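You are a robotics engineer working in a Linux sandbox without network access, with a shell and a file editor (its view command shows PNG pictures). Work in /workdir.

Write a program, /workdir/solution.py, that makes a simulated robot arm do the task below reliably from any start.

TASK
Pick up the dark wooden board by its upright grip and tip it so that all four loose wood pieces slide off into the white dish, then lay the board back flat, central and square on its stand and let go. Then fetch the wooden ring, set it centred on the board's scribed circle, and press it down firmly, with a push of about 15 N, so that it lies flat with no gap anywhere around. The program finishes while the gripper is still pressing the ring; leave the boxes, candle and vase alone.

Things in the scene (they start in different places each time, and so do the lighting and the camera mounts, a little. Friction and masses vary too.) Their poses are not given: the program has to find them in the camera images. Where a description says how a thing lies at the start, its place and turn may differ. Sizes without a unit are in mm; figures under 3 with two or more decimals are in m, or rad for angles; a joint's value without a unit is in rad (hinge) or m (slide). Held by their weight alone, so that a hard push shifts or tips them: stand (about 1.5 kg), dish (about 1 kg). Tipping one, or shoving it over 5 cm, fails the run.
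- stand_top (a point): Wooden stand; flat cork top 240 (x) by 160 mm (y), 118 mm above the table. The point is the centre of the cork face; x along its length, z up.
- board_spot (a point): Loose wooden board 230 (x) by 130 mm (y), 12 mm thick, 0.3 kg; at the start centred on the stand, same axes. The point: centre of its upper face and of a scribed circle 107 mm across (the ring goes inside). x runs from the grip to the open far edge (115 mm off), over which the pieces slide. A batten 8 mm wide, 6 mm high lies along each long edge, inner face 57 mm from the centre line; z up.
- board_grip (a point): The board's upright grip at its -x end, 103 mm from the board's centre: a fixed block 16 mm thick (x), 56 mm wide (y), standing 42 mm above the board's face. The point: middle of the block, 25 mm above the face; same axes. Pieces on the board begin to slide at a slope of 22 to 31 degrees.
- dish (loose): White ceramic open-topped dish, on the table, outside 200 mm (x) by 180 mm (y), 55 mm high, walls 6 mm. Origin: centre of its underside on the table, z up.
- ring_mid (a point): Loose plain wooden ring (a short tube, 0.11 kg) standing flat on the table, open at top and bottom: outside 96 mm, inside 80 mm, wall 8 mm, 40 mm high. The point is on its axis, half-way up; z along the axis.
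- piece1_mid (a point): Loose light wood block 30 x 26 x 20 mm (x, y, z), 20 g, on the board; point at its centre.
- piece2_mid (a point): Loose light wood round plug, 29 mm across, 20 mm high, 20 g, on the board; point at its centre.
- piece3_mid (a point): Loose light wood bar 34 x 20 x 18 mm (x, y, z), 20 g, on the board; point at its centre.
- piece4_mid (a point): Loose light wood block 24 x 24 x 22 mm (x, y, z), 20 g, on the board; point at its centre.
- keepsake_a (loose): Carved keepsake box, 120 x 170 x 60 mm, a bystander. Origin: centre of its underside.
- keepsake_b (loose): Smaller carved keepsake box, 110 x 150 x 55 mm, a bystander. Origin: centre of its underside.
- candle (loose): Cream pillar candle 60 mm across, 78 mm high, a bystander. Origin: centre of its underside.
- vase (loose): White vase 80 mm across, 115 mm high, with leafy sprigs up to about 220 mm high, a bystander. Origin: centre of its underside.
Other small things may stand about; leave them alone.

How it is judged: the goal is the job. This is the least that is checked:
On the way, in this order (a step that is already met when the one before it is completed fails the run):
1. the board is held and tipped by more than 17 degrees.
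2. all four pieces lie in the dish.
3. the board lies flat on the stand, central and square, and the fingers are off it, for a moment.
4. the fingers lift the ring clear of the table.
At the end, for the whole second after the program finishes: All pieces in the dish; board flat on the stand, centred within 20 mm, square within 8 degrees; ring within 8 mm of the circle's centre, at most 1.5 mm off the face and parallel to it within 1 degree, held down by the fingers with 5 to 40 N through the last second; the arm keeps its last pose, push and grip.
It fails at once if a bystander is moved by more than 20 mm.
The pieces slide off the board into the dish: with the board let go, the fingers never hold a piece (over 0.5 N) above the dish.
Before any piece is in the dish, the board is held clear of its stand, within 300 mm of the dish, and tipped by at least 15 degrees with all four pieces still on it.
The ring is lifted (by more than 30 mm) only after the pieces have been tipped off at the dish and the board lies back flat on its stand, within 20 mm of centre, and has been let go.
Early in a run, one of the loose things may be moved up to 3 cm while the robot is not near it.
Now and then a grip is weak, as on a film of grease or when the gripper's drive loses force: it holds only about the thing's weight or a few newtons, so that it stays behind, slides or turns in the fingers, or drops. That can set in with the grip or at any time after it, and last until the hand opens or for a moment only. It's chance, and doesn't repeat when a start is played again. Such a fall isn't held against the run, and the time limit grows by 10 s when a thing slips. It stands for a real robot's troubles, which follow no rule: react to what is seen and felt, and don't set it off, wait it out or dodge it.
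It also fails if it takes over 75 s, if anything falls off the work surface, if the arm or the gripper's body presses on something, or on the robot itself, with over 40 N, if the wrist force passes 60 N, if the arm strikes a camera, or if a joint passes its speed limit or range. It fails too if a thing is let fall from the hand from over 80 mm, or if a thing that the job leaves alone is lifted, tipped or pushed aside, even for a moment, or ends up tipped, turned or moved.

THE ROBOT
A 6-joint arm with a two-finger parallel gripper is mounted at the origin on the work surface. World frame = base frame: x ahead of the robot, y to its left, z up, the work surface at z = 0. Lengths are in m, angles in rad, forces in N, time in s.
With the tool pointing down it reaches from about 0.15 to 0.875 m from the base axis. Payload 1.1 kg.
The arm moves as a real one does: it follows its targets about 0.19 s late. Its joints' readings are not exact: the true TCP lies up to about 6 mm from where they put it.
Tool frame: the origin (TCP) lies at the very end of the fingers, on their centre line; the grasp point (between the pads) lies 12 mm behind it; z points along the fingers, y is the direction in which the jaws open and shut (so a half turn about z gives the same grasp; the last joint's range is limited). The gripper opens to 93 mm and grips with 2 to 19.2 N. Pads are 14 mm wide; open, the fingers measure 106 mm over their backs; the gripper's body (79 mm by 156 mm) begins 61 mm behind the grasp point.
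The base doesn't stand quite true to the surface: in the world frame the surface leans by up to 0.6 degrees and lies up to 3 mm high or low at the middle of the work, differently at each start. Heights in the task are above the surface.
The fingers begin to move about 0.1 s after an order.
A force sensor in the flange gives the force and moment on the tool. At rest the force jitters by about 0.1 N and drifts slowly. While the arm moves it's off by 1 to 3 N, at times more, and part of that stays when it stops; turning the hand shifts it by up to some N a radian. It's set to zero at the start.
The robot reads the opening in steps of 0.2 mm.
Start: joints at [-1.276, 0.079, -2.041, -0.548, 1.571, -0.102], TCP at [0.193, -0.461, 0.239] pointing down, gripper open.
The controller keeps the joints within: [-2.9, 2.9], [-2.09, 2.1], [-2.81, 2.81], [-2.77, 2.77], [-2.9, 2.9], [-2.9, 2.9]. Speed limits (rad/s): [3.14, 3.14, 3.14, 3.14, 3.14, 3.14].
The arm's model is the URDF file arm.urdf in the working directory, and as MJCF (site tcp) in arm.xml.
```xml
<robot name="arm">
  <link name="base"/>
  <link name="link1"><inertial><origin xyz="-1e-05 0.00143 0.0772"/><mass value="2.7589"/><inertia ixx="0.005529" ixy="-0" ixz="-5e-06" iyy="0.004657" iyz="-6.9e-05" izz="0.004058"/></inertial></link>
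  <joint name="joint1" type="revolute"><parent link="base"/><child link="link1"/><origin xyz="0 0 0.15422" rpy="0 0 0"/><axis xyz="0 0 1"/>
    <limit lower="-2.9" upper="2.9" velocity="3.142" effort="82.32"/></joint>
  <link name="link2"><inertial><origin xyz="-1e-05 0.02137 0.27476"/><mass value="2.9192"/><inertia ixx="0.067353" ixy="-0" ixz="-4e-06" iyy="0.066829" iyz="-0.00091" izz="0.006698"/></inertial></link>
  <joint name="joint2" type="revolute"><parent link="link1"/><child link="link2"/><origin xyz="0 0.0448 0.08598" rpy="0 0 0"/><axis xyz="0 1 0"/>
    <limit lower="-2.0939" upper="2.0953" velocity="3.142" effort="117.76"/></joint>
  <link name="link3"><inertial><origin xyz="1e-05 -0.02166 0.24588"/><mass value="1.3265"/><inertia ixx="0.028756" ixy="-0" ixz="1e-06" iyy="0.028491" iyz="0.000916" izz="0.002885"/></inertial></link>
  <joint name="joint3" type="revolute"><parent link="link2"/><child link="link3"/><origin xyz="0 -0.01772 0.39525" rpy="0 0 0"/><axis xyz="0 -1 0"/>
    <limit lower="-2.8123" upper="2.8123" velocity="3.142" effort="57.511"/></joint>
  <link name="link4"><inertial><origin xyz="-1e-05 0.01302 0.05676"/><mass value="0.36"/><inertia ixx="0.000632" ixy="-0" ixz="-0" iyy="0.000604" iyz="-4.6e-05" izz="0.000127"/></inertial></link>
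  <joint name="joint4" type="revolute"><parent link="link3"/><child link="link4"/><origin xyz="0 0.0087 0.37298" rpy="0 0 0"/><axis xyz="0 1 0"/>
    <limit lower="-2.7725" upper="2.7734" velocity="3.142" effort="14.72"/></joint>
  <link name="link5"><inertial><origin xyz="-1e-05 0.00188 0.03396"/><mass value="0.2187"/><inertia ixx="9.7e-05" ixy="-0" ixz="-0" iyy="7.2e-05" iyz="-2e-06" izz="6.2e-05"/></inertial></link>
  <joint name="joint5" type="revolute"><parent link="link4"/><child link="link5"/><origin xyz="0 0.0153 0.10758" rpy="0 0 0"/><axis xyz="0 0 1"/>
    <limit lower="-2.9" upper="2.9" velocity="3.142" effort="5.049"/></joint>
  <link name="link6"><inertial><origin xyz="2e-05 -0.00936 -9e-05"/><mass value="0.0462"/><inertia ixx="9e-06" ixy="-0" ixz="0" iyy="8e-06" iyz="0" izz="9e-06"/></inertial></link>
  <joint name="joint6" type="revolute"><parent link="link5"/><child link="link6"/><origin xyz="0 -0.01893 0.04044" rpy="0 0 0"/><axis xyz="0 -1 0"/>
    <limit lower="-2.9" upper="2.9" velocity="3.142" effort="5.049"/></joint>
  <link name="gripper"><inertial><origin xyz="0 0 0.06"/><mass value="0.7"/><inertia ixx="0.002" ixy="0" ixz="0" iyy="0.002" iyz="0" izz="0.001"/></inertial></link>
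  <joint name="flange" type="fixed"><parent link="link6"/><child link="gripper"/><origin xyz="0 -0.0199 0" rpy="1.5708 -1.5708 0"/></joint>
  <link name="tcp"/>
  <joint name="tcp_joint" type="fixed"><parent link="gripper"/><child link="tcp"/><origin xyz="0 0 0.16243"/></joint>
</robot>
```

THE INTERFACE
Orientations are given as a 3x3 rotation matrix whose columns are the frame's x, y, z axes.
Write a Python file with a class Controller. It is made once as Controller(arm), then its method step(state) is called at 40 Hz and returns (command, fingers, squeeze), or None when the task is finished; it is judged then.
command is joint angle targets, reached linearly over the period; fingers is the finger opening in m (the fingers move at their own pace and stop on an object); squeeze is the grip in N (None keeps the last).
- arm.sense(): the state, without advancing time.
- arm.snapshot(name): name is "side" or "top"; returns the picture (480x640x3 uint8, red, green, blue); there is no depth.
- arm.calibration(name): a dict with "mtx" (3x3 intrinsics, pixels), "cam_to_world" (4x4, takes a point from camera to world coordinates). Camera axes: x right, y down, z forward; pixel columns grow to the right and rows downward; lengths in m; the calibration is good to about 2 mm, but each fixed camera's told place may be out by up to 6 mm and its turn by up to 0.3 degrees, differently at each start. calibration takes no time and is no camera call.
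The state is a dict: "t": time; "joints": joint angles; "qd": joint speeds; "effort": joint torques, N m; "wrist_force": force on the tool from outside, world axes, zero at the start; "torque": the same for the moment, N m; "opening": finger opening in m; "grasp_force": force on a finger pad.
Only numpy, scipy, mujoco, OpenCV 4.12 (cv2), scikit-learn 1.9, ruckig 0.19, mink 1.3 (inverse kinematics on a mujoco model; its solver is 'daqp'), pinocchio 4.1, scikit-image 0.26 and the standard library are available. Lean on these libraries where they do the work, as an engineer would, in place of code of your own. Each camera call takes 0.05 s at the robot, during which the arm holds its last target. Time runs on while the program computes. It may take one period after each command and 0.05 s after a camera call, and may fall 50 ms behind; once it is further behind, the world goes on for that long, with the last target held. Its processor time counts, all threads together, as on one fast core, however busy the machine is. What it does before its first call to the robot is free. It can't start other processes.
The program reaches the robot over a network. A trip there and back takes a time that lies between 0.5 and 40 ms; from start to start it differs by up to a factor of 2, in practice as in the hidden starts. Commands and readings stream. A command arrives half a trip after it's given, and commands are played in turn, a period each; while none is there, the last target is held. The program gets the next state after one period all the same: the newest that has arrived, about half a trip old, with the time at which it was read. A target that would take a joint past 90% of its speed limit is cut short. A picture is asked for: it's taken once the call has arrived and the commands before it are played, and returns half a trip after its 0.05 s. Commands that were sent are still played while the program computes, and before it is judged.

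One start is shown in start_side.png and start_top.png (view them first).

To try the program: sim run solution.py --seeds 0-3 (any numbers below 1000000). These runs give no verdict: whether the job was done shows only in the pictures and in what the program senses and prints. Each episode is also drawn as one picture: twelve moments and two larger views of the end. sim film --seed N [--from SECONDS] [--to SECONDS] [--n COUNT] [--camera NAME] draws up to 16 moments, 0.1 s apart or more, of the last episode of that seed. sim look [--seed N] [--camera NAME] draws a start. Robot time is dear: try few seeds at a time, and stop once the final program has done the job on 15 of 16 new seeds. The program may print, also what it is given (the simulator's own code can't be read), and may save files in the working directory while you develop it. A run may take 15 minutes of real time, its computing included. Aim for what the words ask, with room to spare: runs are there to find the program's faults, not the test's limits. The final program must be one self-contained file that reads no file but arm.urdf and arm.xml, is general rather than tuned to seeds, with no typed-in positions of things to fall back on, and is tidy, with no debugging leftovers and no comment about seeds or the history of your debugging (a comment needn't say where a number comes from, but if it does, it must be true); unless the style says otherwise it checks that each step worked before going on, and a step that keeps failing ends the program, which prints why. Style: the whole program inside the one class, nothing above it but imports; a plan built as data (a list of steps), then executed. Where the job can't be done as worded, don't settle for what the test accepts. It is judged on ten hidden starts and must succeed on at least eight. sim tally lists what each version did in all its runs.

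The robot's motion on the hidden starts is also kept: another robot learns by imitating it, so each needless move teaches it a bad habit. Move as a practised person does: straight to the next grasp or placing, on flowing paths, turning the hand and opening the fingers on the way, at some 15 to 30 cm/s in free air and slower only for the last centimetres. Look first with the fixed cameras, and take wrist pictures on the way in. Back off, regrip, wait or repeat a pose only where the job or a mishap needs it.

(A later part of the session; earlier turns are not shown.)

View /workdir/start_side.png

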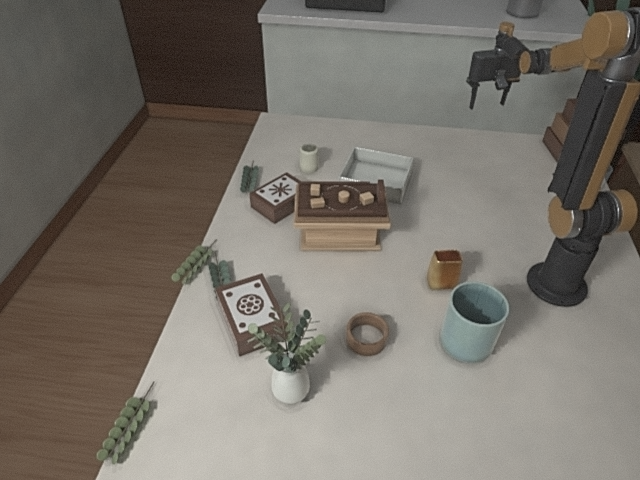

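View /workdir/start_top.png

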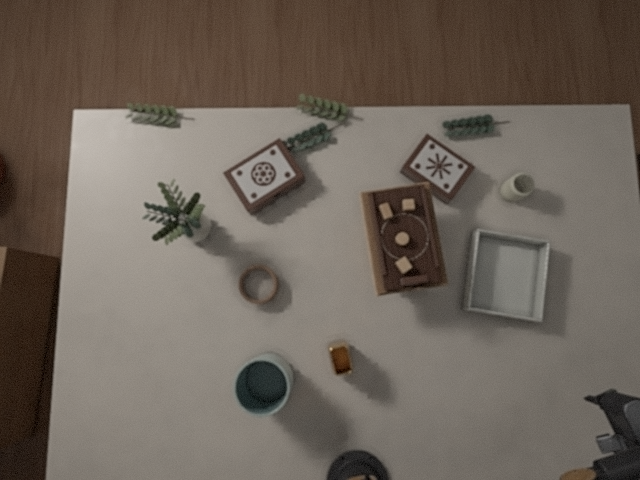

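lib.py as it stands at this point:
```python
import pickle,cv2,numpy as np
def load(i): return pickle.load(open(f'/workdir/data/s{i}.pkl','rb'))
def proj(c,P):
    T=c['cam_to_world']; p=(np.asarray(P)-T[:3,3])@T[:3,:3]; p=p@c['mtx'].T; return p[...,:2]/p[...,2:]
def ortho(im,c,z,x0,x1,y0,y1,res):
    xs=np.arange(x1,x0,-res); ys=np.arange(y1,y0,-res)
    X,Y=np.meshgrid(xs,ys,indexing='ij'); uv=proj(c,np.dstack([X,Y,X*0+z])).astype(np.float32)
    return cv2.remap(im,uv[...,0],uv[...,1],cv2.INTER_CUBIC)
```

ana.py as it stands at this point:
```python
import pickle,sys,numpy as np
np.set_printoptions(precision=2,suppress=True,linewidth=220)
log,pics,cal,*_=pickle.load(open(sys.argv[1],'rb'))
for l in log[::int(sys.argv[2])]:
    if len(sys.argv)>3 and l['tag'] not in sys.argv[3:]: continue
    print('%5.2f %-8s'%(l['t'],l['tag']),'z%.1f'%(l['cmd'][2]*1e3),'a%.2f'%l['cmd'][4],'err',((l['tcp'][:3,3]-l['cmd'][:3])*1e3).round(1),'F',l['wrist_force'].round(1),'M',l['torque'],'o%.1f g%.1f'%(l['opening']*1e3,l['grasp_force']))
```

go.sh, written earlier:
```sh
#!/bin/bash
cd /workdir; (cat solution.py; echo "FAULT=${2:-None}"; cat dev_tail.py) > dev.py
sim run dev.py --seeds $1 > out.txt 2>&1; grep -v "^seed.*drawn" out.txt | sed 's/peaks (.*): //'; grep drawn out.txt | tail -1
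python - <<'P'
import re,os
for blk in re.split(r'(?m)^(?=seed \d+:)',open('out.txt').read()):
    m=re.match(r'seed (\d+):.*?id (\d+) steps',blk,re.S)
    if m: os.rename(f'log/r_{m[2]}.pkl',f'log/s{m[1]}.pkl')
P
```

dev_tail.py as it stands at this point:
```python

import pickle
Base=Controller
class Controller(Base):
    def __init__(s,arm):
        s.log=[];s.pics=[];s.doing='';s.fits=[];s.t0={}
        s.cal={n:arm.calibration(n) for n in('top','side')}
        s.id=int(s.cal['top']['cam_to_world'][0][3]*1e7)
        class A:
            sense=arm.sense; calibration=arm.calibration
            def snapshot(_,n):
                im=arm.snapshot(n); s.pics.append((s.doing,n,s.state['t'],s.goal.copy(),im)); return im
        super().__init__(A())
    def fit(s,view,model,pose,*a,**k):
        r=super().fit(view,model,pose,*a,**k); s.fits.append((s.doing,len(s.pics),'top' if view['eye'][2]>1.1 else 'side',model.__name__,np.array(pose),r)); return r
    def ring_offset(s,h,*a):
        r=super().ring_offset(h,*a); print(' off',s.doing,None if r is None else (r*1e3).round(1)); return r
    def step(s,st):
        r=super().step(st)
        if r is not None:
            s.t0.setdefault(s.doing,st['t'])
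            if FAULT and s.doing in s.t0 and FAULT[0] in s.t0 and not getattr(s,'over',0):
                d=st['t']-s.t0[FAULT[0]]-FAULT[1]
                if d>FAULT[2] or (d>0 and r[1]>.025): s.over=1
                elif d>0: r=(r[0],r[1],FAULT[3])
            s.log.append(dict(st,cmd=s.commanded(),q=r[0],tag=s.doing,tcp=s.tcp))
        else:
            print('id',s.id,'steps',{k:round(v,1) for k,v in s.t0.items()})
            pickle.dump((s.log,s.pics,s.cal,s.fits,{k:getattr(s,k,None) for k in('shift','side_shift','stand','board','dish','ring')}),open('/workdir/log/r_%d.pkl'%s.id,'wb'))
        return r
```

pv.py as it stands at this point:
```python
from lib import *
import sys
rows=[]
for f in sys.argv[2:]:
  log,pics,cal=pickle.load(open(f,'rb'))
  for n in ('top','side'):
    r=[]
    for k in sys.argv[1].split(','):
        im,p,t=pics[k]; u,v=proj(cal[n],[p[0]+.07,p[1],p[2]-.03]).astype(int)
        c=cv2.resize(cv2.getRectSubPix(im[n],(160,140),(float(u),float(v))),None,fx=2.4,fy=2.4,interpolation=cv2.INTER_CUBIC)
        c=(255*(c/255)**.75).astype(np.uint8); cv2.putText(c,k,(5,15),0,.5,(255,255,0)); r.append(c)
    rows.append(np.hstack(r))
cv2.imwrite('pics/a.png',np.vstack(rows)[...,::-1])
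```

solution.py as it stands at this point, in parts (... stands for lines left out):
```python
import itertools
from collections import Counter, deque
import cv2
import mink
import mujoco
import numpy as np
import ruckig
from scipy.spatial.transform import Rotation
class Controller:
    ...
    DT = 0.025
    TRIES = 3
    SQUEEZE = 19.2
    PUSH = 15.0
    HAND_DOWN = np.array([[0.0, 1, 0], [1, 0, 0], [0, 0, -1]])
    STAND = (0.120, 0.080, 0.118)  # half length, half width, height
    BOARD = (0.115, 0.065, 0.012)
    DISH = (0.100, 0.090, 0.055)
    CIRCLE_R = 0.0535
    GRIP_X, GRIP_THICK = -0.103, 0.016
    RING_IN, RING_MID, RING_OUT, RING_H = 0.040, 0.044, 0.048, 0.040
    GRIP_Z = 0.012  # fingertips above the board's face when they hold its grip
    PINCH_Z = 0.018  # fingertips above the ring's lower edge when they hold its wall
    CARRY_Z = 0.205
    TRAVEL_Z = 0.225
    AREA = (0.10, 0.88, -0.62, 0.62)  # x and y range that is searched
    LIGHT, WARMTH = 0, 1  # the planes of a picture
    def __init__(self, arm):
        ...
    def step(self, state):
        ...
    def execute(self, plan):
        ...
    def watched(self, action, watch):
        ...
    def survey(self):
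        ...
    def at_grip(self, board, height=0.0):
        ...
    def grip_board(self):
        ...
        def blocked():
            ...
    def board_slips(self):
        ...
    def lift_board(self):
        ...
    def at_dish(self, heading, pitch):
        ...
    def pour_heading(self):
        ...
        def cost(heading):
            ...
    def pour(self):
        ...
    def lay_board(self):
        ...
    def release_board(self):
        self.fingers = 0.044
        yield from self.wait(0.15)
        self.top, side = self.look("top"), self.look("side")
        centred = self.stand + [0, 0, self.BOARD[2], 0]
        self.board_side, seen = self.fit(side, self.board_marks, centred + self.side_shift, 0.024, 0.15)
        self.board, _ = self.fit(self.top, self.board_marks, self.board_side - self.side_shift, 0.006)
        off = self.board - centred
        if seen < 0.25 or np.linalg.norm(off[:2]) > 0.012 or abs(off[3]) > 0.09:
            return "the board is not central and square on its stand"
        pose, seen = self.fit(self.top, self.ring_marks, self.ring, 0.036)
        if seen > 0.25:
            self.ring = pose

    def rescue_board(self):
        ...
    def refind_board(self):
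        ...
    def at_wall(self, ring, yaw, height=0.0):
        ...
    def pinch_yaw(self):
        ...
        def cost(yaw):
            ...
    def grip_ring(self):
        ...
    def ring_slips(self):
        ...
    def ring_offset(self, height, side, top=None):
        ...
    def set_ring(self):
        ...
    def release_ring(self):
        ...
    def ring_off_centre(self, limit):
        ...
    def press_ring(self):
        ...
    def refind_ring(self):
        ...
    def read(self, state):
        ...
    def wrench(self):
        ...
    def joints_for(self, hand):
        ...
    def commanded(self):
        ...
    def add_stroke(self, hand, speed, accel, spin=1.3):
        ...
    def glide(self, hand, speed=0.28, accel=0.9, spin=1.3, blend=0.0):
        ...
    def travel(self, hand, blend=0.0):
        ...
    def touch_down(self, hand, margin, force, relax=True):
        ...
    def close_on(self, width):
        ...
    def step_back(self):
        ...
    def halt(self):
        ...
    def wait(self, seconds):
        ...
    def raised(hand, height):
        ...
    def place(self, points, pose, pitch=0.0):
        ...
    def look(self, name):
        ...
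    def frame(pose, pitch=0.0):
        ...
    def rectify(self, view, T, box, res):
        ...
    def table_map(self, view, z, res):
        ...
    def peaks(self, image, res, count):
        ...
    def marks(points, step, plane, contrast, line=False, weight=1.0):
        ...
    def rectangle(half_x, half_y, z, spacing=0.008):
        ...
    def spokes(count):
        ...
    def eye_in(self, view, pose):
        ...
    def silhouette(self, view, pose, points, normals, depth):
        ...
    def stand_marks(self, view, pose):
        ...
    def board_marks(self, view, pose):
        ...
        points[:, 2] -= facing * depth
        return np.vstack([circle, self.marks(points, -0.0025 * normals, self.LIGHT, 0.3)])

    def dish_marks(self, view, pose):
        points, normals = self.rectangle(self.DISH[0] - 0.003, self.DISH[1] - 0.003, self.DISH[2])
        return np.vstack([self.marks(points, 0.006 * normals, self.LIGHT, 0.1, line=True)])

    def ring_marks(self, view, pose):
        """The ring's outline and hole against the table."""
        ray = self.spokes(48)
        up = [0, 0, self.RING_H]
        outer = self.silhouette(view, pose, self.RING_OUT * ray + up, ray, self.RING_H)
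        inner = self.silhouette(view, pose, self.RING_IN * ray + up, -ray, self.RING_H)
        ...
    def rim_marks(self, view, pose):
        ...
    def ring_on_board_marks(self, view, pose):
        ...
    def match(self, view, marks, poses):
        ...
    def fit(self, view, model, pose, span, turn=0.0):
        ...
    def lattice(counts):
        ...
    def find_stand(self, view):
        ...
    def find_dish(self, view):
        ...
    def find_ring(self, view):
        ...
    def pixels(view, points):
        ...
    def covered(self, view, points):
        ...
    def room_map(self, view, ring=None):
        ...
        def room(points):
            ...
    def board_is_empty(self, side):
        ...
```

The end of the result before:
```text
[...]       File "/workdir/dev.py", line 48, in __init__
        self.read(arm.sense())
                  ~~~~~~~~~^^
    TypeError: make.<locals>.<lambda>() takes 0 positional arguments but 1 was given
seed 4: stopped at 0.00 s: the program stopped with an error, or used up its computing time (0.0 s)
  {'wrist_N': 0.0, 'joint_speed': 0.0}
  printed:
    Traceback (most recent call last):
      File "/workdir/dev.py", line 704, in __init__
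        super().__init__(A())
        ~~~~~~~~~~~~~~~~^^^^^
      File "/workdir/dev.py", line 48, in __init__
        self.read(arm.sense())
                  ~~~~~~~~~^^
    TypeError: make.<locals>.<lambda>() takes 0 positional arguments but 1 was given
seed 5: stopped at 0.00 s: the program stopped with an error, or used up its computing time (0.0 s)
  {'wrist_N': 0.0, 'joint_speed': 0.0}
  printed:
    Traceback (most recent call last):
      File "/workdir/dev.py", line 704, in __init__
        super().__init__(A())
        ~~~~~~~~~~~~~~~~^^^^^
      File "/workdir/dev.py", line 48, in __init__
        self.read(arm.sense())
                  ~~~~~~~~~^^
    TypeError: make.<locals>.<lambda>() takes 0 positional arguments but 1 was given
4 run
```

```bash
cd /workdir; sed -i 's/sense=arm.sense; calibration=arm.calibration/sense=staticmethod(arm.sense); calibration=staticmethod(arm.calibration)/' dev_tail.py; ./go.sh 2-5
```

```text
seed 2: stopped at 31.11 s: the force at the wrist passed 60 N (31.11 s, 0.09 s of it while the program computed)
  {'wrist_N': 63.79, 'joint_speed': 0.48}
  printed:
     off set ring [-1.1  9.4]
     off release ring [ 3.  -6.7]
    21.6 s, release ring: the ring is 7 mm off centre
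     off set ring [-1.9  0.4]
     off release ring [ 4.1 -6.4]
    27.9 s, release ring: the ring is 8 mm off centre
    31.1 s, grip ring: the fingers hit something
seed 3: ran (35.98 s, 0.08 s of it while the program computed)
  {'wrist_N': 17.45, 'joint_speed': 0.34}
  printed:
     off set ring [-3.4  5.2]
     off release ring [ 2.2 -4.5]
    22.2 s, release ring: the ring is 5 mm off centre
     off set ring [-4.1  2.3]
     off release ring [ 3.  -4.5]
    28.4 s, release ring: the ring is 5 mm off centre
     off set ring [-4.1  4.5]
     off release ring [ 3.  -5.6]
    34.6 s, release ring: the ring is 6 mm off centre
    Stopped: 'release ring' failed 3 times.
    id 4022509 steps {'survey': 0.0, 'grip board': 0.3, 'lift board': 4.5, 'pour': 5.1, 'lay board': 10.4, 'release board': 13.6, 'grip ring': 13.8, 'set ring': 17.7, 'release ring': 22.1}
seed 4: ran (26.06 s, 0.15 s of it while the program computed)
  {'wrist_N': 18.69, 'joint_speed': 0.29}
  printed:
     off set ring [-1.5 -1.1]
     off release ring [ 1.9 -3. ]
     off press ring [ 4.5 -2.3]
    Done after 24.6 s.
    id 3988609 steps {'survey': 0.0, 'grip board': 0.2, 'lift board': 4.6, 'pour': 5.2, 'lay board': 10.3, 'release board': 13.4, 'grip ring': 13.5, 'set ring': 16.9, 'release ring': 20.9, 'press ring': 21.0}
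seed 5: ran (34.58 s, 0.08 s of it while the program computed)
  {'wrist_N': 13.85, 'joint_speed': 0.36}
  printed:
     off set ring [-1.1  5.2]
     off release ring [ 1.5 -4.1]
    20.9 s, release ring: the ring is 4 mm off centre
     off set ring [-2.2  2.6]
     off release ring [ 2.3 -4.1]
    27.0 s, release ring: the ring is 5 mm off centre
     off set ring [-2.2  0.8]
     off release ring [ 2.2 -4.1]
    33.2 s, release ring: the ring is 5 mm off centre
    Stopped: 'release ring' failed 3 times.
    id 4005413 steps {'survey': 0.0, 'grip board': 0.3, 'lift board': 4.3, 'pour': 5.0, 'lay board': 9.9, 'release board': 12.9, 'grip ring': 13.1, 'set ring': 16.7, 'release ring': 20.8}
4 run
seed 5 drawn, picture: /workdir/pics/film_26_5.png
```

```bash
cd /workdir; cat > ov.py <<'E'
from lib import *
import sys
from solution import Controller
c=Controller.__new__(Controller)
class A:
    def snapshot(s,n): return s.im
    def calibration(s,n): return s.cal[n]
c.arm=A()
def view(im,n,cal): c.arm.im=im;c.arm.cal=cal; return c.look(n)
def tile(im,n,cal,model,pose,txt,w=84,z=4.5):
    v=view(im,n,cal); m=getattr(c,model)(v,pose); P=m[:,:9].reshape(-1,3,3); P=np.where((P[:,1]==P[:,2]).all(1)[:,None],(P[:,0]+P[:,1])/2,P[:,0])
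    uv=proj(cal[n],c.place(P,pose)); o=np.round(uv.mean(0))
    t=cv2.resize(cv2.getRectSubPix(im,(w+1,w+1),tuple(o)),None,fx=z,fy=z,interpolation=cv2.INTER_CUBIC); t=(255*(t/255)**.75).astype(np.uint8)
    for p in uv: cv2.circle(t,tuple(((p-o+w/2+.5)*z).astype(int).tolist()),1,(0,255,0),-1)
    cv2.putText(t,txt,(3,12),0,.42,(255,255,0)); return t
if __name__=='__main__':
  rows=[]
  for s in sys.argv[1:]:
    log,pics,cal,fits,st=pickle.load(open(f'log/s{s}.pkl','rb')); r=[]
    for doing,k,n,model,p0,(p,sc) in fits:
        if doing in('release board','set ring','release ring') and model!='ring_marks' and len(r)<5:
            pic=[q for q in pics[:k] if q[1]==n][-1]; r.append(tile(pic[4],n,cal,model,p,f'{s} {doing} {sc:.2f}'))
    rows.append(np.hstack(r))
  cv2.imwrite('pics/a.png',np.vstack(rows)[...,::-1])
E
python ov.py 3 4 5; python ana.py log/s3.pkl 3 'set ring' 'release ring' | sed -n 38,64p; python ana.py log/s4.pkl 4 'press ring'
```

View /workdir/pics/a.png

View /workdir/pics/film_26_2.png

```text
20.52 set ring z178.4 a0.00 err [-2.6 -4.9 33.5] F [-1.6 -1.4 -0.7] M [0.04 0.06 0.02] o7.0 g19.0
20.60 set ring z173.2 a0.00 err [-0.8 -2.4 28.7] F [-1.9 -1.5 -1.3] M [0.02 0.06 0.01] o7.0 g19.0
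20.68 set ring z172.0 a0.00 err [-0.4 -1.2 18.9] F [-2.6 -1.8 -1.7] M [0.02 0.1  0.  ] o7.0 g19.0
20.75 set ring z172.0 a0.00 err [-0.5 -0.7 10. ] F [-2.6 -2.2 -2.2] M [0.02 0.1  0.01] o7.0 g19.0
20.82 set ring z172.0 a0.00 err [-0.5 -0.5  4.6] F [-2.3 -1.3 -2.9] M [0.01 0.1  0.01] o7.0 g19.0
20.90 set ring z172.0 a0.00 err [-0.2 -0.4  2.2] F [-1.6 -1.7 -2.2] M [-0.01  0.08  0.01] o7.0 g19.0
21.14 set ring z171.9 a0.00 err [ 0.1 -0.1  0.9] F [-1.8 -1.2 -1.6] M [0.01 0.09 0.03] o7.0 g19.0
21.22 set ring z170.0 a0.00 err [-0.4  0.8  2.6] F [-1.8 -1.5 -1.7] M [0.01 0.09 0.01] o7.0 g19.0
21.29 set ring z165.7 a0.00 err [-1.6  2.7  6.6] F [-2.2 -1.8 -1.4] M [0.01 0.09 0.01] o7.0 g19.0
21.37 set ring z161.7 a0.00 err [-2.4  4.4  9.9] F [-1.9 -1.4 -1.6] M [0.   0.1  0.02] o7.0 g19.0
21.44 set ring z159.6 a0.00 err [-2.1  4.7  9.9] F [-2.1 -1.1 -1.4] M [0.02 0.09 0.01] o7.0 g19.0
21.52 set ring z157.7 a0.00 err [-1.4  3.4  8.2] F [-1.2 -0.8 -1.6] M [0.01 0.09 0.02] o7.0 g19.0
21.59 set ring z155.8 a0.00 err [-0.9  2.   6.6] F [-2.6 -1.6 -1.9] M [-0.    0.09  0.01] o7.0 g19.0
21.67 set ring z154.0 a0.00 err [-0.5  1.   5.9] F [-2.1 -1.1 -1.7] M [0.   0.1  0.01] o7.0 g19.0
21.74 set ring z152.1 a0.00 err [-0.2  0.5  5.8] F [-1.5 -1.4 -1.4] M [0.01 0.08 0.02] o7.0 g19.0
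21.82 set ring z150.2 a0.00 err [-0.1  0.3  5.8] F [-1.8 -1.1 -0.9] M [0.01 0.07 0.02] o7.0 g19.0
21.89 set ring z148.3 a0.00 err [-0.   0.2  5.9] F [-1.5 -1.5 -1.8] M [0.   0.08 0.01] o7.0 g19.0
21.97 set ring z146.5 a0.00 err [0.  0.1 5.9] F [-2.  -1.1 -1.6] M [0.   0.09 0.01] o7.0 g19.0
22.04 set ring z144.6 a0.00 err [0.4 0.  6.3] F [-2.4 -1.2  1.5] M [0.01 0.15 0.02] o7.0 g19.0
22.12 release ring z150.9 a0.00 err [ 1.8 -0.2 -0. ] F [-5.1 -1.6  9.5] M [0.07 0.58 0.02] o7.0 g19.0
22.19 release ring z150.9 a0.00 err [ 2.5 -0.3 -0. ] F [-5.1 -1.2 11.5] M [0.04 0.57 0.01] o7.0 g19.0
22.35 release ring z150.9 a0.00 err [ 0.   0.1 -1.9] F [-2.  -1.2  0. ] M [ 0.01  0.02 -0.  ] o26.1 g0.0
22.43 release ring z150.9 a0.00 err [-0.3  0.1 -1.7] F [-2.1 -1.2 -0.5] M [-0.    0.03  0.02] o27.6 g0.0
22.50 release ring z150.9 a0.00 err [-0.4  0.1 -1.3] F [-1.8 -1.4 -0.5] M [-0.    0.03  0.01] o35.7 g0.0
22.57 release ring z150.9 a0.00 err [-0.4  0.1 -1. ] F [-1.9 -1.5 -0.5] M [-0.    0.03  0.01] o39.0 g0.0
22.65 release ring z151.4 a0.00 err [-0.4  0.1 -1.3] F [-1.9 -1.9 -0. ] M [-0.01  0.03  0.01] o39.8 g0.0
22.73 release ring z154.9 a0.00 err [-0.4  0.1 -4.7] F [-1.9 -1.5 -0.6] M [-0.    0.02  0.01] o40.0 g0.0
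21.01 press ring z147.3 a0.00 err [ 1.8  0.1 -0.4] F [6.  3.  0.9] M [ 0.11 -0.22  0.07] o8.2 g0.0
21.19 press ring z149.6 a0.00 err [-0.1 -0.  -4.1] F [4.9 3.  0.5] M [ 0.11 -0.15  0.07] o27.3 g0.0
21.29 press ring z159.3 a0.00 err [ -0.4  -0.  -13.3] F [4.9 2.5 0.9] M [ 0.11 -0.15  0.06] o28.0 g0.0
21.39 press ring z173.2 a0.00 err [ -1.2  -0.  -24.9] F [ 5.4  3.2 -0.3] M [ 0.11 -0.16  0.07] o28.0 g0.0
21.49 press ring z184.0 a0.00 err [ -0.8  -0.  -27.5] F [ 4.9  3.8 -0.3] M [ 0.12 -0.17  0.07] o28.0 g0.0
21.59 press ring z187.2 a0.00 err [ -0.6  -0.1 -18.3] F [5.2 3.1 0.8] M [ 0.13 -0.17  0.07] o28.0 g0.0
21.69 press ring z187.2 a0.00 err [-5.8 -0.8 -7.6] F [5.6 2.6 0.9] M [ 0.1  -0.18  0.07] o28.0 g0.0
21.79 press ring z187.2 a0.00 err [-17.9  -2.4  -2.2] F [5.5 2.9 0.6] M [ 0.11 -0.15  0.07] o28.0 g0.0
21.89 press ring z187.2 a0.00 err [-27.1  -3.5   0.7] F [4.8 3.  0. ] M [ 0.1  -0.14  0.07] o28.0 g0.0
21.99 press ring z187.2 a0.00 err [-25.3  -3.3   1.3] F [5.3 3.4 0.6] M [ 0.13 -0.16  0.08] o29.1 g0.0
22.09 press ring z187.2 a0.00 err [-15.  -2.   1.] F [6.  2.7 0. ] M [ 0.11 -0.18  0.08] o50.9 g0.0
22.19 press ring z187.2 a0.00 err [-6.2 -0.9  0.5] F [6.3 3.6 0. ] M [ 0.11 -0.19  0.07] o75.8 g0.0
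22.29 press ring z185.1 a0.00 err [-2.3 -0.3  2.2] F [ 6.1  3.  -0.1] M [ 0.11 -0.18  0.08] o81.2 g0.0
22.39 press ring z180.6 a0.00 err [-0.9 -0.1  6.6] F [5.9 3.2 0.5] M [ 0.12 -0.17  0.08] o81.8 g0.0
22.49 press ring z178.2 a0.00 err [-0.2 -0.   7.5] F [5.3 3.3 0.6] M [ 0.11 -0.16  0.06] o82.0 g0.0
22.59 press ring z175.7 a0.00 err [ 0.6 -0.   7.4] F [ 5.8  2.7 -0.2] M [ 0.1  -0.17  0.06] o82.0 g0.0
22.69 press ring z173.2 a0.00 err [ 0.4 -0.   6.5] F [ 5.9  2.8 -0.3] M [ 0.11 -0.17  0.07] o82.0 g0.0
22.79 press ring z170.7 a0.00 err [ 0.2 -0.   6.2] F [5.6 3.3 0.3] M [ 0.12 -0.17  0.08] o82.0 g0.0
22.89 press ring z168.2 a0.00 err [ 0.2 -0.   6.1] F [6.1 2.2 0.5] M [ 0.09 -0.18  0.07] o82.0 g0.0
22.99 press ring z165.7 a0.00 err [ 0.1 -0.   6. ] F [5.7 3.2 0.3] M [ 0.11 -0.17  0.07] o82.0 g0.0
23.09 press ring z165.0 a0.00 err [1.7 0.1 6.5] F [ 2.5  2.5 11.2] M [0.01 0.8  0.08] o82.0 g5.2
23.19 press ring z164.9 a0.00 err [3.2 0.2 6.8] F [ 1.3  2.7 16. ] M [-0.04  1.23  0.06] o82.0 g7.8
23.29 press ring z165.0 a0.01 err [4.1 0.2 6.7] F [ 0.5  2.7 18.7] M [-0.05  1.43  0.05] o82.0 g8.9
23.39 press ring z165.3 a0.01 err [4.6 0.3 6.4] F [ 0.6  2.2 19. ] M [-0.05  1.46  0.05] o82.0 g9.1
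23.49 press ring z165.5 a0.01 err [4.8 0.3 6.1] F [ 3.6  2.9 17.5] M [0.02 0.85 0.06] o82.0 g8.4
23.59 press ring z165.6 a0.01 err [4.7 0.3 5.9] F [ 5.8  3.  15.2] M [0.05 0.4  0.07] o82.0 g7.3
23.69 press ring z165.6 a0.02 err [4.5 0.3 5.8] F [ 7.8  2.9 12.1] M [ 0.11 -0.22  0.06] o82.0 g6.0
23.79 press ring z165.4 a0.02 err [4.  0.3 6. ] F [ 8.4  2.8 11.3] M [ 0.12 -0.33  0.06] o82.0 g5.5
23.89 press ring z165.2 a0.02 err [3.7 0.3 6.1] F [ 8.2  3.4 11.6] M [ 0.13 -0.32  0.06] o82.0 g5.5
23.99 press ring z164.9 a0.02 err [3.7 0.3 6.3] F [ 7.6  3.5 12.1] M [ 0.15 -0.13  0.07] o82.0 g6.0
24.09 press ring z164.8 a0.02 err [3.6 0.3 6.3] F [ 5.9  3.4 14.1] M [0.14 0.19 0.07] o82.0 g6.7
24.19 press ring z164.7 a0.02 err [3.7 0.3 6.3] F [ 5.3  3.  15.1] M [0.09 0.45 0.04] o82.0 g7.3
24.29 press ring z164.8 a0.02 err [3.9 0.4 6.3] F [ 3.6  2.7 15.8] M [0.06 0.57 0.04] o82.0 g7.7
24.39 press ring z164.8 a0.03 err [4.1 0.4 6.2] F [ 3.   2.8 15.4] M [0.08 0.47 0.05] o82.0 g7.7
24.49 press ring z164.9 a0.03 err [4.3 0.4 6.2] F [ 3.4  2.9 14.6] M [0.11 0.19 0.06] o82.0 g7.2
```

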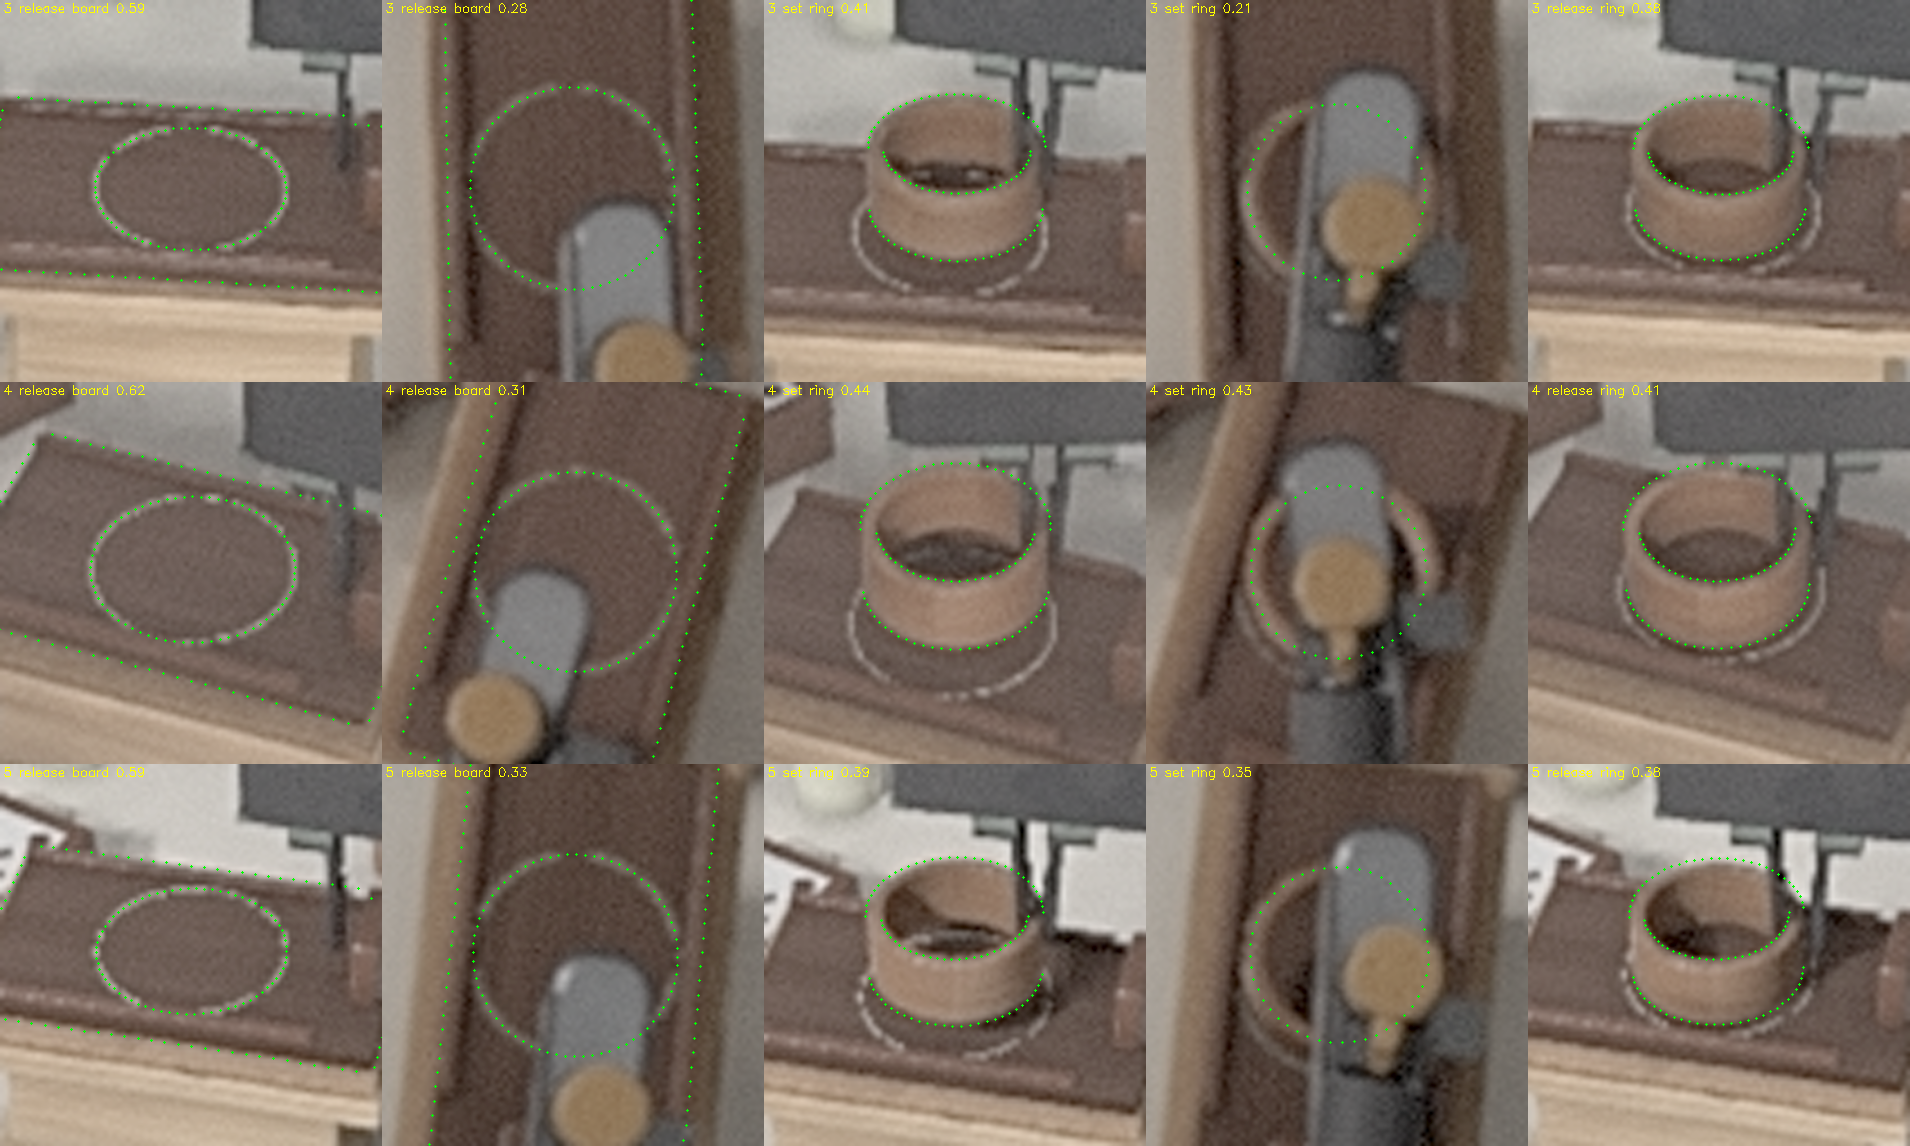

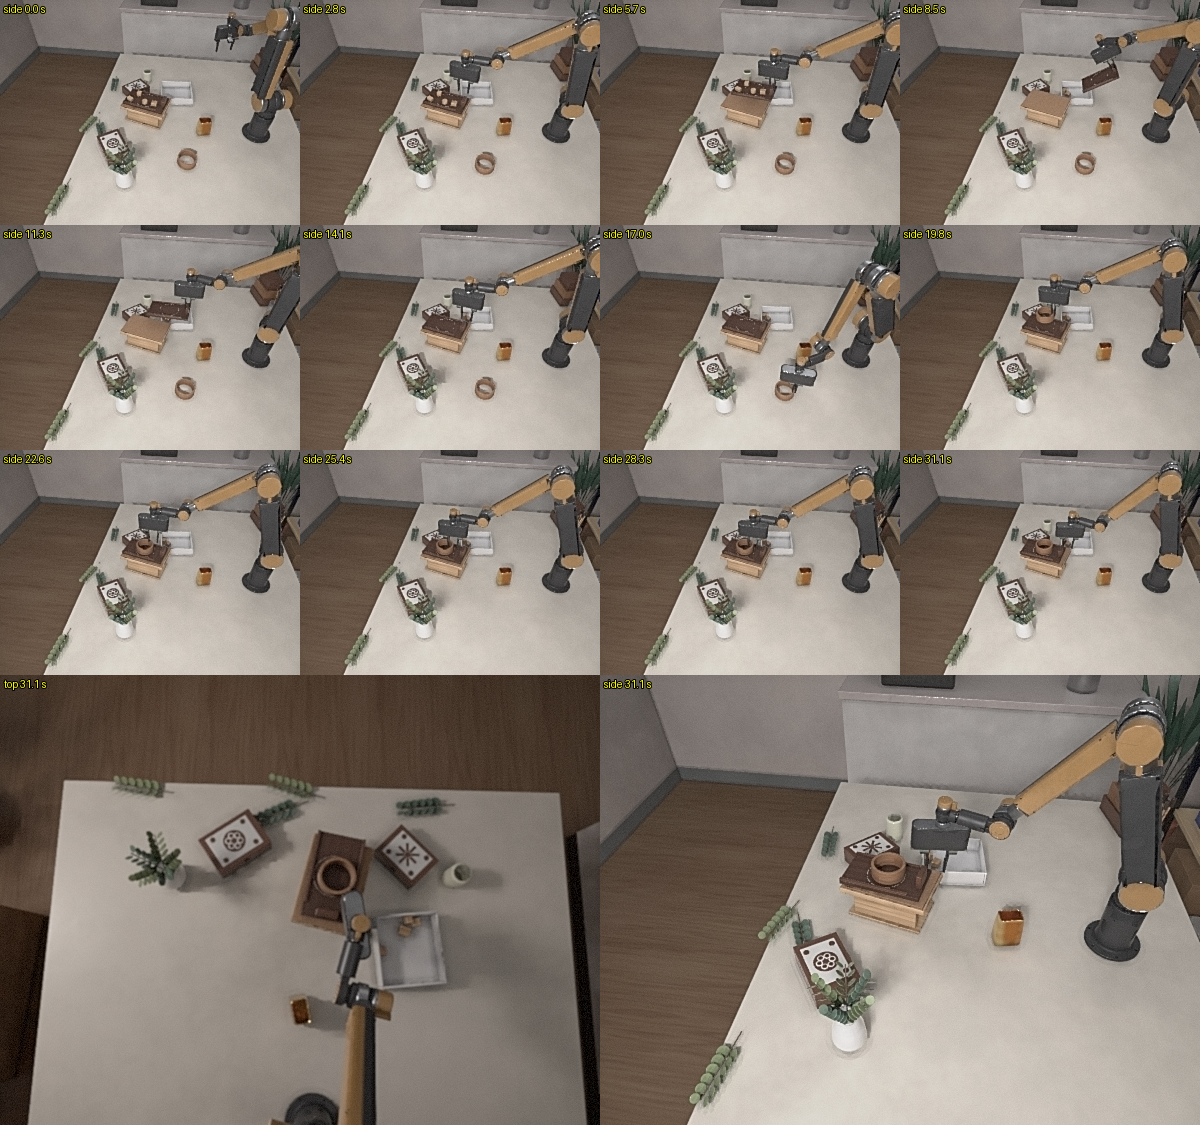

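```bash
cd /workdir; cat > t2.py <<'E'
from ov import *
import mujoco
np.set_printoptions(precision=1,suppress=True,linewidth=200)
def occl(view,pose,d=.0025):
    ray=c.spokes(64); up=[0,0,.04]
    facing=ray@c.eye_in(view,pose)>0
    pts=np.where(facing[:,None],.04,.048)*ray+up
    return c.marks(pts,np.where(facing[:,None],-d,d)*ray,0,.3)
def sil(view,pose):
    ray=c.spokes(64); up=[0,0,.04]
    o=c.silhouette(view,pose,.048*ray+up,ray,.04); i=c.silhouette(view,pose,.04*ray+up,-ray,.04)
    return np.vstack([c.marks(o,.0025*ray,0,.3),c.marks(i,-.0025*ray,0,.3)])
both=lambda v,p:np.vstack([occl(v,p),sil(v,p)])
for s in sys.argv[1:]:
    log,pics,cal,fits,st=pickle.load(open(f'log/s{s}.pkl','rb'))
    B={n:p for doing,k,n,model,p0,(p,sc) in fits if doing=='release board' and model=='board_marks'}
    last=None
    for doing,k,n,model,p0,(p,sc) in fits:
        if doing=='set ring' and n=='side': sd=(p-B['side'])[:2]*1e3
        if doing=='set ring' and n=='top':
            v=view(pics[k-1][4],n,cal); old=(p-B['top'])[1]*1e3; g=pics[k-1][3]
            alt=[c.fit(v,m,p0,.018) for m in(occl,sil,both)]
        if doing=='release ring':
            dz=(g[2]-pics[k-1][3][2])*1e3-24
            print(s,'truth y %.1f'%((p-B['side'])[1]*1e3+old),'side',sd,'dz %.1f'%dz,'old %.1f'%old,[('%.1f'%((a-B['top'])[1]*1e3),'%.2f'%q) for a,q in alt])
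m=mujoco.MjModel.from_xml_path('arm.xml');d=mujoco.MjData(m)
np.set_printoptions(precision=3)
for f in('e_4008141','e_4080772'):
    log=pickle.load(open(f'log/{f}.pkl','rb'))[0]
    a=[l for l in log if l['tag']=='hold'][-20:]; b=[l for l in log if l['tag']=='press'][:3]
    M=lambda L,k:np.mean([l[k] for l in L],0)
    d.qpos[:]=M(a,'joints');mujoco.mj_forward(m,d);Jp=np.zeros((3,6));Jr=Jp.copy();mujoco.mj_jac(m,d,Jp,Jr,d.xpos[-1],7)
    tau=Jp.T@(M(a,'wrist_force')-M(b,'wrist_force'))+Jr.T@(M(a,'torque')-M(b,'torque'))
    e=M(a,'joints')-M(a,'q'); print('tau',tau,'e',e*1e3,'K',tau/e,'eff',M(a,'effort')-M(b,'effort'))
E
python t2.py 3 4 5
```

```text
3 truth y 0.8 side [-3.4  4.9] dz -2.9 old 5.2 [('4.5', '0.50'), ('4.5', '0.42'), ('4.5', '0.45')]
3 truth y 218.2 side [-3.4  4.9] dz -77.0 old 5.2 [('4.5', '0.50'), ('4.5', '0.42'), ('4.5', '0.45')]
3 truth y 282.1 side [-3.4  4.9] dz -77.0 old 5.2 [('4.5', '0.50'), ('4.5', '0.42'), ('4.5', '0.45')]
3 truth y 1.5 side [-3.4  4.9] dz -77.0 old 5.2 [('4.5', '0.50'), ('4.5', '0.42'), ('4.5', '0.45')]
3 truth y -2.2 side [-4.1  2.3] dz -0.4 old 2.3 [('1.1', '0.45'), ('0.8', '0.39'), ('0.8', '0.41')]
3 truth y 214.8 side [-4.1  2.3] dz -77.0 old 2.3 [('1.1', '0.45'), ('0.8', '0.39'), ('0.8', '0.41')]
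3 truth y 278.7 side [-4.1  2.3] dz -77.0 old 2.3 [('1.1', '0.45'), ('0.8', '0.39'), ('0.8', '0.41')]
3 truth y -1.5 side [-4.1  2.3] dz -77.0 old 2.3 [('1.1', '0.45'), ('0.8', '0.39'), ('0.8', '0.41')]
3 truth y -1.1 side [-4.1  3.8] dz -0.5 old 4.5 [('3.4', '0.48'), ('1.9', '0.41'), ('1.9', '0.43')]
4 truth y -4.1 side [-1.5 -4.5] dz 0.8 old -1.1 [('-1.5', '0.64'), ('-1.1', '0.51'), ('-1.5', '0.55')]
5 truth y 1.1 side [-1.1  5.3] dz -2.1 old 5.2 [('3.4', '0.57'), ('3.0', '0.51'), ('3.0', '0.53')]
5 truth y -29.5 side [-1.1  5.3] dz -77.0 old 5.2 [('3.4', '0.57'), ('3.0', '0.51'), ('3.0', '0.53')]
5 truth y 217.5 side [-1.1  5.3] dz -77.0 old 5.2 [('3.4', '0.57'), ('3.0', '0.51'), ('3.0', '0.53')]
5 truth y 1.5 side [-1.1  5.3] dz -77.0 old 5.2 [('3.4', '0.57'), ('3.0', '0.51'), ('3.0', '0.53')]
5 truth y -1.5 side [-2.2  3. ] dz -0.4 old 2.6 [('1.5', '0.53'), ('1.5', '0.49'), ('1.5', '0.50')]
5 truth y -32.1 side [-2.2  3. ] dz -77.0 old 2.6 [('1.5', '0.53'), ('1.5', '0.49'), ('1.5', '0.50')]
5 truth y 214.1 side [-2.2  3. ] dz -77.0 old 2.6 [('1.5', '0.53'), ('1.5', '0.49'), ('1.5', '0.50')]
5 truth y -1.1 side [-2.2  3. ] dz -77.0 old 2.6 [('1.5', '0.53'), ('1.5', '0.49'), ('1.5', '0.50')]
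5 truth y -3.4 side [-2.2  0.8] dz -0.4 old 0.8 [('0.0', '0.49'), ('0.4', '0.46'), ('0.4', '0.47')]
tau [ 0.552 -6.861  3.541 -0.566  0.043 -0.012] e [ 0.    -4.132  4.491 -1.861  0.072 -0.011] K [1164539.208    1660.218     788.472     304.031     587.723    1060.178] eff [ 0.091  6.492 -5.865  0.065 -0.101 -0.   ]
tau [ 0.287 -6.951  3.785 -0.607  0.019  0.004] e [-0.062 -4.118  4.356 -1.707 -0.01   0.002] K [-4609.7    1688.053   869.044   355.892 -1962.95   1857.548] eff [ 0.566  6.543 -5.73   0.014  0.009 -0.005]
```

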